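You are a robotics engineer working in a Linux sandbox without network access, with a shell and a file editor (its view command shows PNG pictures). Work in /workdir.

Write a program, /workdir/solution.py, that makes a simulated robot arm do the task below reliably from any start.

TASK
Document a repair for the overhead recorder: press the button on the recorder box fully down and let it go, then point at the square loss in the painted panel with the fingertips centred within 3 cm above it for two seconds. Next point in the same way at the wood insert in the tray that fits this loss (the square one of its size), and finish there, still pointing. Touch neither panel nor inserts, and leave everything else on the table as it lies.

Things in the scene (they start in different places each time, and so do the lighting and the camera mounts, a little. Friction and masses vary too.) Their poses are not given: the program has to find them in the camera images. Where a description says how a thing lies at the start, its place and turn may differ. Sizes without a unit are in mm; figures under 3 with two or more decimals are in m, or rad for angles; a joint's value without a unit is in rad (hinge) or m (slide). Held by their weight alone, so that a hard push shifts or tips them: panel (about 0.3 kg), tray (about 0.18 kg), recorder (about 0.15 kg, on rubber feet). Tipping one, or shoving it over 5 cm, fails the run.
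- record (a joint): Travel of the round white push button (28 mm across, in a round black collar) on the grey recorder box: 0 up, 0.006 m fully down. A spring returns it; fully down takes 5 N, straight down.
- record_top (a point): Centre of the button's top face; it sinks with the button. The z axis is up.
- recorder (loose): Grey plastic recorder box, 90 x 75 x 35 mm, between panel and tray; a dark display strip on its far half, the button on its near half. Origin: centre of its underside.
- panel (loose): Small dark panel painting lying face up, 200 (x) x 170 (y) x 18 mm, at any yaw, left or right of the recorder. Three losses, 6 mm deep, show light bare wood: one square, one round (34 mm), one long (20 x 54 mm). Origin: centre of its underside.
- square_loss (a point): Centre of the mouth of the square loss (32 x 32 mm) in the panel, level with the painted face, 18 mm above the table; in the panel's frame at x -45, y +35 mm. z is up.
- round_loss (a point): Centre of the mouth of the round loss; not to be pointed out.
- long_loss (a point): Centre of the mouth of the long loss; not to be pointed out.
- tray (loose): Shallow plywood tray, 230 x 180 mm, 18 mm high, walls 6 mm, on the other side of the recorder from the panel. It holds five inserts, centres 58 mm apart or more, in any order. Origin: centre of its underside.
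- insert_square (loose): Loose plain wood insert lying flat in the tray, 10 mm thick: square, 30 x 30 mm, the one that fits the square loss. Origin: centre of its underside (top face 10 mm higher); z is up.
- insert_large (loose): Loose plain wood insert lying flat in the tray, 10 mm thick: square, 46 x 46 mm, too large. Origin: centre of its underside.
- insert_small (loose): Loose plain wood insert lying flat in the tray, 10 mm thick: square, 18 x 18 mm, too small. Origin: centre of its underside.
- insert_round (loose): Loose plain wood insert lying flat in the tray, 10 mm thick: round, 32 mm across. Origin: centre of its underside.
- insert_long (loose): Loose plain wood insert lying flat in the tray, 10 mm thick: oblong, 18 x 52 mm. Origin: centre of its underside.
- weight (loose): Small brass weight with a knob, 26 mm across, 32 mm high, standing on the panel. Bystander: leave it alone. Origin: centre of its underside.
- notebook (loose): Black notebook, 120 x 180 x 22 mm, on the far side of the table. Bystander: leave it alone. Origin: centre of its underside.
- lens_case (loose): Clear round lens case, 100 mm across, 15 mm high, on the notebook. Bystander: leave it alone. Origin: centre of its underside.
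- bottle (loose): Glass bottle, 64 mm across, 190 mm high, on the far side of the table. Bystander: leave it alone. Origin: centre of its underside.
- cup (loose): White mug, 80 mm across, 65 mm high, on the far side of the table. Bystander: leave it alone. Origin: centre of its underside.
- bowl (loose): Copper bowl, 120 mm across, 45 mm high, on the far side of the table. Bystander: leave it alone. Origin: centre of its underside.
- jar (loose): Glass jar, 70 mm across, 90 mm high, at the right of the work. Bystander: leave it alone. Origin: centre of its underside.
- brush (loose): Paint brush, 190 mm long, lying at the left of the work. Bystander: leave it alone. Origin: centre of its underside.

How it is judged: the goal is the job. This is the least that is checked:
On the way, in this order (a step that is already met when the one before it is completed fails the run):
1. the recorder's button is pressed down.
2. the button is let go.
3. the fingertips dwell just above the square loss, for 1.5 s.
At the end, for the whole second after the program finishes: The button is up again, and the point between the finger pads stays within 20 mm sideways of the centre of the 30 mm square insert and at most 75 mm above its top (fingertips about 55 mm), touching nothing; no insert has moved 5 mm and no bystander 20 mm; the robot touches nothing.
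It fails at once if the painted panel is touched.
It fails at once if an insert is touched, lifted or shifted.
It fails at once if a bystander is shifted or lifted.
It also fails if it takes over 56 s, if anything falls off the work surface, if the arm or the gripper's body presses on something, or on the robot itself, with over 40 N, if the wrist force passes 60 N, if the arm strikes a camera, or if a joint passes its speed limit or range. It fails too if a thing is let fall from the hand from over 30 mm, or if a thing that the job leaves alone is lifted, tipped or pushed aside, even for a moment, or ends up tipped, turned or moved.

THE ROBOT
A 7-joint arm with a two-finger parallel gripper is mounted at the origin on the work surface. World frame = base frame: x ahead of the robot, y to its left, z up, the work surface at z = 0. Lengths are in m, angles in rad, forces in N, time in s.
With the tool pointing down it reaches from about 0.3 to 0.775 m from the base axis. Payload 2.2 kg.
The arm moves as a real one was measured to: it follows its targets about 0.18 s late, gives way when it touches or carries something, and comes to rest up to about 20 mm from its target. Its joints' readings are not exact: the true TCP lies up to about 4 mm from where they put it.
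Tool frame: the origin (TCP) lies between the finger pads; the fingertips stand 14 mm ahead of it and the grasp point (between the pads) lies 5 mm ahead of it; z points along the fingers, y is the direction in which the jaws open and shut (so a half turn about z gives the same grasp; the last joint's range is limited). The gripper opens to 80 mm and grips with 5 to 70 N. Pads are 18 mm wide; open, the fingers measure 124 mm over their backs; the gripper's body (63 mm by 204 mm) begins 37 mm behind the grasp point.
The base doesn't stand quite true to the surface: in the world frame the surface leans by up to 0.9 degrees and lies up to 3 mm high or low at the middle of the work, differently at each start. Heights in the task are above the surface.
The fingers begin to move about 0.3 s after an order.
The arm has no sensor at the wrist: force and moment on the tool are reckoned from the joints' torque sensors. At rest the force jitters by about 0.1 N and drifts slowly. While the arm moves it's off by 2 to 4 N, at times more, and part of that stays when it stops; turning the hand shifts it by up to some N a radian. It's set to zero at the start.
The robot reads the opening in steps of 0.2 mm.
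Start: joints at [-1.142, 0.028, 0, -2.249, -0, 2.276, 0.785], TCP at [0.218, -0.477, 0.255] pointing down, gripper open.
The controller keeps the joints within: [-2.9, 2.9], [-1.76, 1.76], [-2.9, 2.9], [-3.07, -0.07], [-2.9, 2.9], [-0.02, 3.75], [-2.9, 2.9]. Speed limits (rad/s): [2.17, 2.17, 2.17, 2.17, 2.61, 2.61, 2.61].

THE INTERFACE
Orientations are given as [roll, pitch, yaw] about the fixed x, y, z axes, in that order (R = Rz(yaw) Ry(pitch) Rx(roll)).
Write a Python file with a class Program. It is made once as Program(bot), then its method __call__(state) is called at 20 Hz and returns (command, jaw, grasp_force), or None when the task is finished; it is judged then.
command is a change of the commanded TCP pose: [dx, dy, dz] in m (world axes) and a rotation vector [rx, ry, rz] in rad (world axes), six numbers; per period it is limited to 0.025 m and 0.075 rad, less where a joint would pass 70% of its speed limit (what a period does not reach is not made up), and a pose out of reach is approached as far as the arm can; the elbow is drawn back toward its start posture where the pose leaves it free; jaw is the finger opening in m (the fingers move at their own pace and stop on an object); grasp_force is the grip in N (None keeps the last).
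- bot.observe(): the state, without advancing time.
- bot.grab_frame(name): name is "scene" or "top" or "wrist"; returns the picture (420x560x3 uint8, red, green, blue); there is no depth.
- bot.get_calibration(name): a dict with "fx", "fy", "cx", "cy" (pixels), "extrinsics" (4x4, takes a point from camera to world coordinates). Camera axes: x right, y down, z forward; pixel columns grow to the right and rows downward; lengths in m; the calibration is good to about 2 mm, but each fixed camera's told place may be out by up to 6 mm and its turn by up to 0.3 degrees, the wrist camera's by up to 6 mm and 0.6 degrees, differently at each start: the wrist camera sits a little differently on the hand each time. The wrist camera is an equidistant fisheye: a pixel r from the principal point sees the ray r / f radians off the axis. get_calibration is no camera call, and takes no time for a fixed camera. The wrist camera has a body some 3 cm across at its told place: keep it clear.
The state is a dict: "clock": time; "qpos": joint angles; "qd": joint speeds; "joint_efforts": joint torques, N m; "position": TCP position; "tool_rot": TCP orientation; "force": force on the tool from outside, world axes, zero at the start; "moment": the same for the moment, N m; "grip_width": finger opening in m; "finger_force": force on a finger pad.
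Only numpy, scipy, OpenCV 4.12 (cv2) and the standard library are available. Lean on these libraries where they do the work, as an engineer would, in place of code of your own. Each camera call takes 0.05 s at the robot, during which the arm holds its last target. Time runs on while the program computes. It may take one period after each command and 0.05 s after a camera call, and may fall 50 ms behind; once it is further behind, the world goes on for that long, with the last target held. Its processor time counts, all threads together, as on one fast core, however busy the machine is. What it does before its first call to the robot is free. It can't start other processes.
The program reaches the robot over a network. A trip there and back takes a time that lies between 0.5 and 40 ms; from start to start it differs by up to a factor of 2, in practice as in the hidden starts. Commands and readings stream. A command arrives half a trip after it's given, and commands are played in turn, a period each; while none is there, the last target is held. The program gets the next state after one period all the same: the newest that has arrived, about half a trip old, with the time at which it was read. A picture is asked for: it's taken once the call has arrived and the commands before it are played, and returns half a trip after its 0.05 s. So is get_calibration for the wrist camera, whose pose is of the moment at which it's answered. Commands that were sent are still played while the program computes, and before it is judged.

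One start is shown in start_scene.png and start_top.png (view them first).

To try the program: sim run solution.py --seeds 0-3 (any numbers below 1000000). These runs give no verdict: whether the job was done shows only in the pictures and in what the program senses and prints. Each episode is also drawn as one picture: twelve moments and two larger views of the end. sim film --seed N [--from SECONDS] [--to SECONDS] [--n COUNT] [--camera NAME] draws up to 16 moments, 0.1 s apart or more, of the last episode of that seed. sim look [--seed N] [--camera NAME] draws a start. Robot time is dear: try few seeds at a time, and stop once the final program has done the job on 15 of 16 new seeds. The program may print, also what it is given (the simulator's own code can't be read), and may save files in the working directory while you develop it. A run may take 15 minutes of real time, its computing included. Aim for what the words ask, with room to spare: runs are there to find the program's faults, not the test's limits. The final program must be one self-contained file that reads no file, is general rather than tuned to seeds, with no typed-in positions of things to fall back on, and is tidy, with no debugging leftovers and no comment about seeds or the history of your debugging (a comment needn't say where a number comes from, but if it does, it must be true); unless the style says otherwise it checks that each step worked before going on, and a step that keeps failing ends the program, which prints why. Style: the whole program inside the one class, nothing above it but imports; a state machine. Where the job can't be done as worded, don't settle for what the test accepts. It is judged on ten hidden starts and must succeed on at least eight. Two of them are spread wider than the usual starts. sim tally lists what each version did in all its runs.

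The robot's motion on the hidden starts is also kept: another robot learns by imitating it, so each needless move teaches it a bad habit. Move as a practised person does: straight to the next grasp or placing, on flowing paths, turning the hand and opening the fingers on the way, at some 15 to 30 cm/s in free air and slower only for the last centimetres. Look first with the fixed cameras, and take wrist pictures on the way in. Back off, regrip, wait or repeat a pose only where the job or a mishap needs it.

View /workdir/start_scene.png

View /workdir/start_top.png

```bash
cd /workdir; ls -la; sim --help; sim run --help; sim look --help; sim film --help; nproc; python3 -c "import cv2,scipy;print(cv2.__version__,scipy.__version__)"
```

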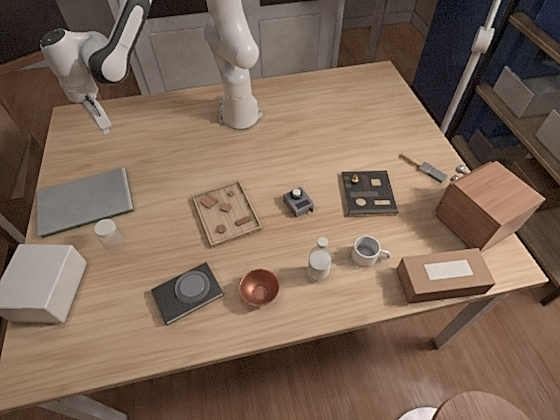

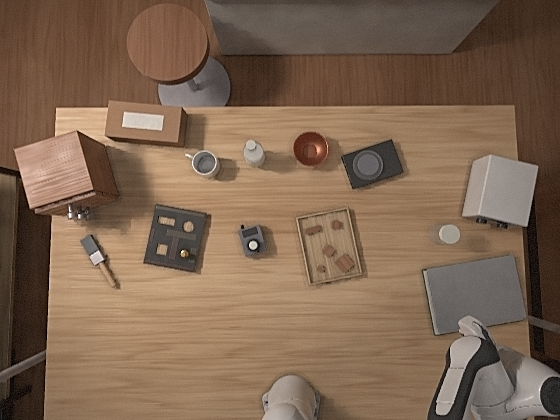

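```text
total 712
drwxr-xr-x  3 agent agent   4096 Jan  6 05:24 .
drwxr-xr-x 23 root  root    4096 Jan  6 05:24 ..
drwxr-xr-x  2 agent agent   4096 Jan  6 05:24 pics
-rw-r--r--  1 agent agent 370776 Jan  1  1970 start_scene.png
-rw-r--r--  1 agent agent 343762 Jan  1  1970 start_top.png
usage: sim [-h] {run,look,film,tally} ...

positional arguments:
  {run,look,film,tally}

options:
  -h, --help            show this help message and exit
usage: sim run [-h] [--seeds SEEDS] [--film] program

positional arguments:
  program

options:
  -h, --help     show this help message and exit
  --seeds SEEDS
  --film
usage: sim look [-h] [--seed SEED] [--camera CAMERA]

options:
  -h, --help       show this help message and exit
  --seed SEED
  --camera CAMERA
usage: sim film [-h] [--seed SEED] [--from START] [--to STOP] [--n N]
                [--camera CAMERA]

options:
  -h, --help       show this help message and exit
  --seed SEED
  --from START
  --to STOP
  --n N
  --camera CAMERA
4
4.12.0 1.16.1
```

```bash
cd /workdir; mkdir -p d; cat > probe.py <<'E'
import numpy as np, cv2, pickle, os, time
class Program:
    def __init__(s,bot):
        s.bot=bot
    def __call__(s,st):
        b=s.bot
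        d={n:(b.grab_frame(n),b.get_calibration(n)) for n in ('top','scene','wrist')}
        d['st']=st
        k=len([f for f in os.listdir('/workdir/d') if f.startswith('p')])
        pickle.dump(d,open('/workdir/d/p%d_%d.pkl'%(k,int(d['top'][0].sum())%1000),'wb'))
        np.set_printoptions(precision=4,suppress=True)
        print(st); 
        for n in ('top','scene','wrist'): print(n,d[n][1])
        return None
E
sim run probe.py --seeds 0-0; ls d pics; sim look --seed 1 --camera top
```

```text
seed 0: ran (1.59 s)
  peaks (forces smoothed over 0.04 s; joint_speed as a share of its limit): {'wrist_N': 0.06, 'joint_speed': 0.0}
  printed:
    {'clock': 0.0, 'qpos': array([-1.1421,  0.0277,  0.0001, -2.2525, -0.    ,  2.2766,  0.7854]), 'qd': array([-0.0024, -0.0008, -0.002 ,  0.0002,  0.0009,  0.0038,  0.0003]), 'joint_efforts': array([ -0.098 , -29.2783,  -0.0659,  21.5537,   0.48  ,   2.4479,
             0.0295]), 'position': array([ 0.2177, -0.4762,  0.2531]), 'tool_rot': array([-3.1416,  0.0036, -1.142 ]), 'force': array([0., 0., 0.]), 'moment': array([-0.0024, -0.0016, -0.0037]), 'finger_force': 0.0, 'grip_width': 0.08058499999999999}
    top {'fx': 362.8868048740725, 'fy': 362.8868048740725, 'cx': 285.5524931797063, 'cy': 207.1393327762071, 'extrinsics': array([[-0.0073, -0.9956,  0.0934,  0.5037],
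           [-1.    ,  0.0079,  0.0055,  0.0121],
           [-0.0063, -0.0934, -0.9956,  1.2029],
           [ 0.    ,  0.    ,  0.    ,  1.    ]])}
    scene {'fx': 370.4578909409712, 'fy': 370.4578909409712, 'cx': 283.76848070892265, 'cy': 217.96828497858425, 'extrinsics': array([[ 0.1879,  0.814 , -0.5496,  1.2616],
           [ 0.9821, -0.1484,  0.1159, -0.1058],
           [ 0.0128, -0.5616, -0.8273,  1.0642],
           [ 0.    ,  0.    ,  0.    ,  1.    ]])}
    wrist {'fx': 325.19226210127806, 'fy': 325.19226210127806, 'cx': 282.128146228784, 'cy': 208.16728759951582, 'extrinsics': array([[-0.9092, -0.3858, -0.1565,  0.241 ],
           [-0.4163,  0.8412,  0.3449, -0.5565],
           [-0.0014,  0.3788, -0.9255,  0.3321],
           [ 0.    ,  0.    ,  0.    ,  1.    ]])}
1 run
d:
p0_790.pkl

pics:
picture: /workdir/pics/look_1.png
```

```bash
cd /workdir; sim run probe.py --seeds 1-11 | grep -c ran; ls d pics; cat > v.py <<'E'
import pickle,glob,cv2,numpy as np
from scipy.spatial.transform import Rotation as R
fs=sorted(glob.glob('d/p*.pkl'),key=lambda f:int(f[3:].split('_')[0]))
def ortho(img,c,z,x0=0.25,x1=0.8,y0=-.5,y1=.5,s=0.0015):
    xs=np.arange(x1,x0,-s); ys=np.arange(y1,y0,-s)
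    X,Y=np.meshgrid(xs,ys,indexing='ij')
    P=np.stack([X,Y,X*0+z],-1); T=c['extrinsics']
    p=(P-T[:3,3])@T[:3,:3]
    return cv2.remap(img,(p[...,0]/p[...,2]*c['fx']+c['cx']).astype('f4'),(p[...,1]/p[...,2]*c['fy']+c['cy']).astype('f4'),cv2.INTER_CUBIC)
o=[]
for f in fs:
    d=pickle.load(open(f,'rb')); o.append(ortho(*d['top'],0.018))
    st=d['st'];T=np.eye(4);T[:3,:3]=R.from_euler('xyz',st['tool_rot']).as_matrix();T[:3,3]=st['position']
    print((np.linalg.inv(T)@d['wrist'][1]['extrinsics']).round(3)[:3].ravel())
cv2.imwrite('o.png',np.vstack([np.hstack(o[i:i+3]) for i in range(0,12,3)])[...,::-1])
cv2.imwrite('w.png',d['wrist'][0][...,::-1])
E
python3 v.py
```

View /workdir/o.png

View /workdir/w.png

```text
11
d:
p0_790.pkl
p10_976.pkl
p11_418.pkl
p1_845.pkl
p2_437.pkl
p3_548.pkl
p4_101.pkl
p5_64.pkl
p6_238.pkl
p7_571.pkl
p8_687.pkl
p9_745.pkl

pics:
look_1.png
[ 0.001 -0.927 -0.375  0.082  1.     0.001 -0.001  0.012  0.001 -0.375
  0.927 -0.079]
[ 0.001 -0.927 -0.375  0.082  1.     0.001 -0.001  0.012  0.001 -0.375
  0.927 -0.079]
[ 0.001 -0.927 -0.375  0.082  1.     0.001 -0.001  0.012  0.001 -0.375
  0.927 -0.079]
[ 0.001 -0.927 -0.375  0.082  1.     0.001 -0.001  0.012  0.001 -0.375
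  0.927 -0.079]
[ 0.001 -0.927 -0.375  0.082  1.     0.001 -0.001  0.012  0.001 -0.375
  0.927 -0.079]
[ 0.001 -0.927 -0.375  0.082  1.     0.001 -0.001  0.012  0.001 -0.375
  0.927 -0.079]
[ 0.001 -0.927 -0.375  0.082  1.     0.001 -0.001  0.012  0.001 -0.375
  0.927 -0.079]
[ 0.001 -0.927 -0.375  0.082  1.     0.001 -0.001  0.012  0.001 -0.375
  0.927 -0.079]
[ 0.001 -0.927 -0.375  0.082  1.     0.001 -0.001  0.012  0.001 -0.375
  0.927 -0.079]
[ 0.001 -0.927 -0.375  0.082  1.     0.001 -0.001  0.012  0.001 -0.375
  0.927 -0.079]
[ 0.001 -0.927 -0.375  0.082  1.     0.001 -0.001  0.012  0.001 -0.375
  0.927 -0.079]
[ 0.001 -0.927 -0.375  0.082  1.     0.001 -0.001  0.012  0.001 -0.375
  0.927 -0.079]
```

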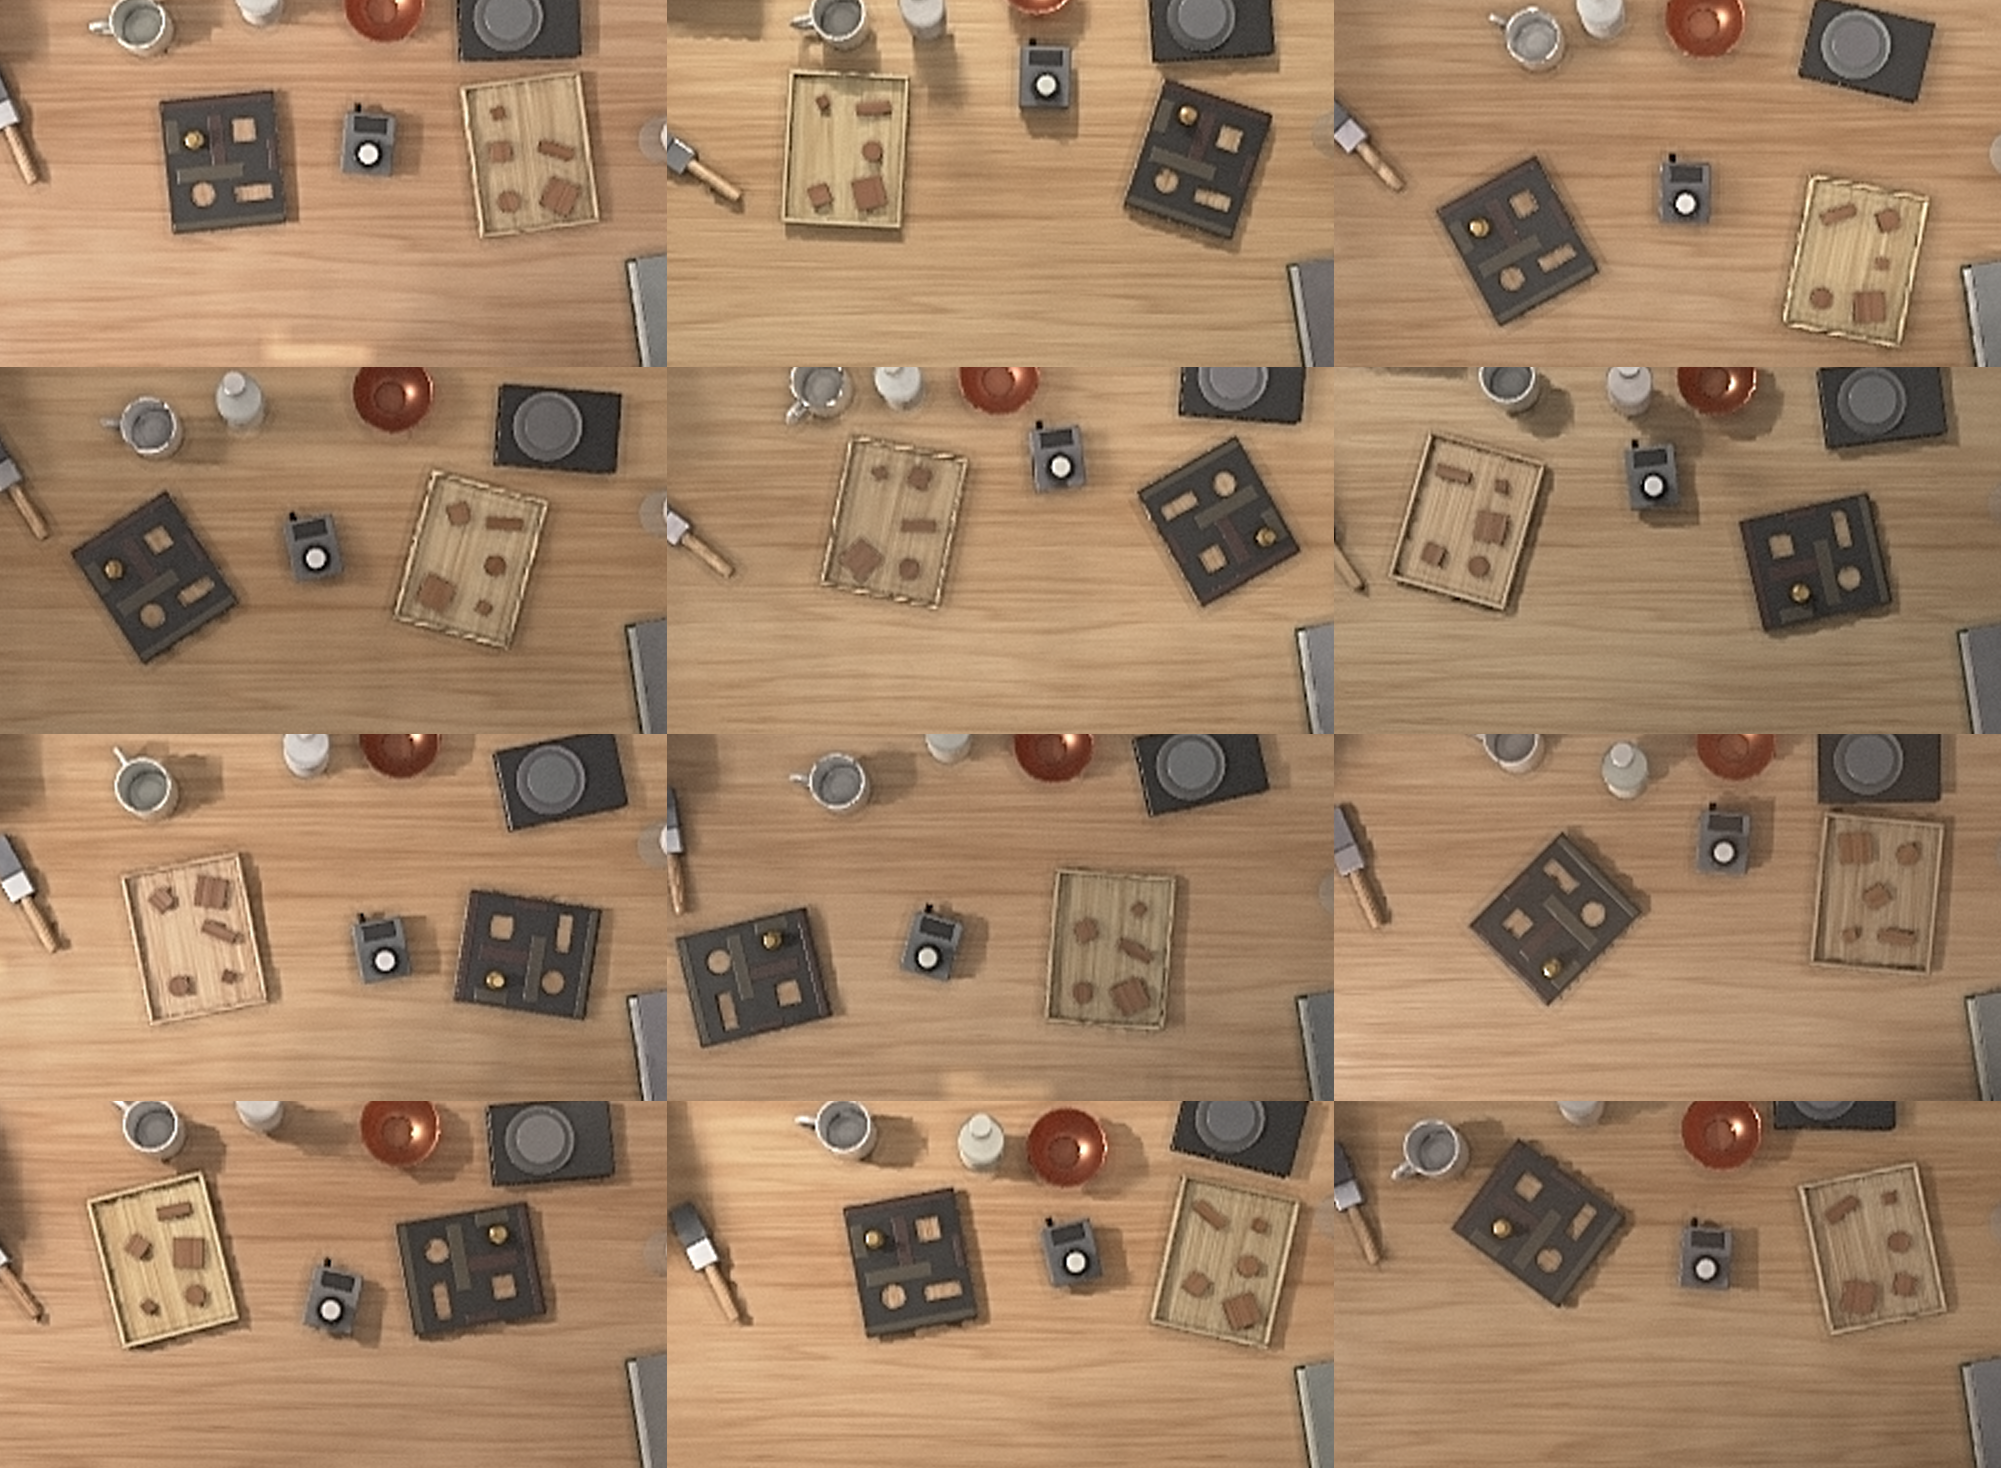

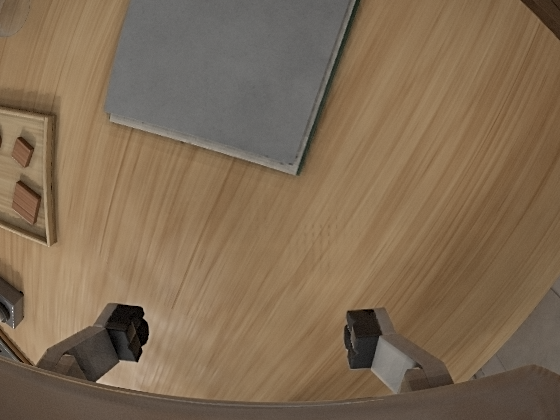

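```bash
cd /workdir; cat > v2.py <<'E'
import pickle,glob,cv2,numpy as np
fs=sorted(glob.glob('d/p*.pkl'),key=lambda f:int(f[3:].split('_')[0]))
D=[pickle.load(open(f,'rb')) for f in fs]
o=[cv2.resize(np.hstack([d['wrist'][0][280:390,70:190],d['wrist'][0][280:390,310:430]]),None,fx=2.7,fy=2.7,interpolation=cv2.INTER_CUBIC) for d in D]
cv2.imwrite('w.png',np.vstack([np.hstack(o[i:i+3]) for i in range(0,12,3)])[...,::-1])
o=[d['scene'][0] for d in D]
cv2.imwrite('s.png',np.vstack([np.hstack(o[i:i+3]) for i in range(0,12,3)])[...,::-1])
o=[d['top'][0] for d in D]
cv2.imwrite('t.png',np.vstack([np.hstack(o[i:i+3]) for i in range(0,12,3)])[...,::-1])
for d in D: print([round(d['wrist'][1][k],1) for k in ('fx','cx','cy')],d['top'][1]['extrinsics'][:3,3].round(3),d['scene'][1]['extrinsics'][:3,3].round(3),d['st']['grip_width'],d['st']['position'].round(4))
E
python3 v2.py
```

View /workdir/w.png

View /workdir/s.png

View /workdir/t.png

```text
[325.2, 282.1, 208.2] [0.504 0.012 1.203] [ 1.262 -0.106  1.064] 0.08058499999999999 [ 0.2177 -0.4762  0.2531]
[325.2, 282.1, 208.2] [0.501 0.034 1.223] [ 1.277 -0.118  1.016] 0.08058499999999999 [ 0.2177 -0.4762  0.2531]
[325.2, 282.1, 208.2] [0.498 0.023 1.229] [ 1.287 -0.078  1.047] 0.08058499999999999 [ 0.2177 -0.4762  0.2531]
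[325.2, 282.1, 208.2] [0.494 0.037 1.226] [ 1.278 -0.102  1.048] 0.08058499999999999 [ 0.2177 -0.4762  0.2531]
[325.2, 282.1, 208.2] [0.492 0.028 1.224] [ 1.264 -0.111  1.057] 0.08058499999999999 [ 0.2177 -0.4762  0.2531]
[325.2, 282.1, 208.2] [0.496 0.029 1.212] [ 1.268 -0.123  1.046] 0.08058499999999999 [ 0.2177 -0.4762  0.2531]
[325.2, 282.1, 208.2] [0.474 0.009 1.206] [ 1.248 -0.127  1.028] 0.08058499999999999 [ 0.2177 -0.4762  0.2531]
[325.2, 282.1, 208.2] [0.524 0.043 1.217] [ 1.3   -0.096  1.02 ] 0.08058499999999999 [ 0.2177 -0.4762  0.2531]
[325.2, 282.1, 208.2] [0.536 0.015 1.218] [ 1.274 -0.105  1.05 ] 0.08058499999999999 [ 0.2177 -0.4762  0.2531]
[325.2, 282.1, 208.2] [0.509 0.039 1.226] [ 1.279 -0.084  1.029] 0.08058499999999999 [ 0.2177 -0.4762  0.2531]
[325.2, 282.1, 208.2] [0.486 0.031 1.229] [ 1.25  -0.075  1.049] 0.08058499999999999 [ 0.2177 -0.4762  0.2531]
[325.2, 282.1, 208.2] [0.535 0.016 1.234] [ 1.275 -0.098  1.041] 0.08058499999999999 [ 0.2177 -0.4762  0.2531]
```

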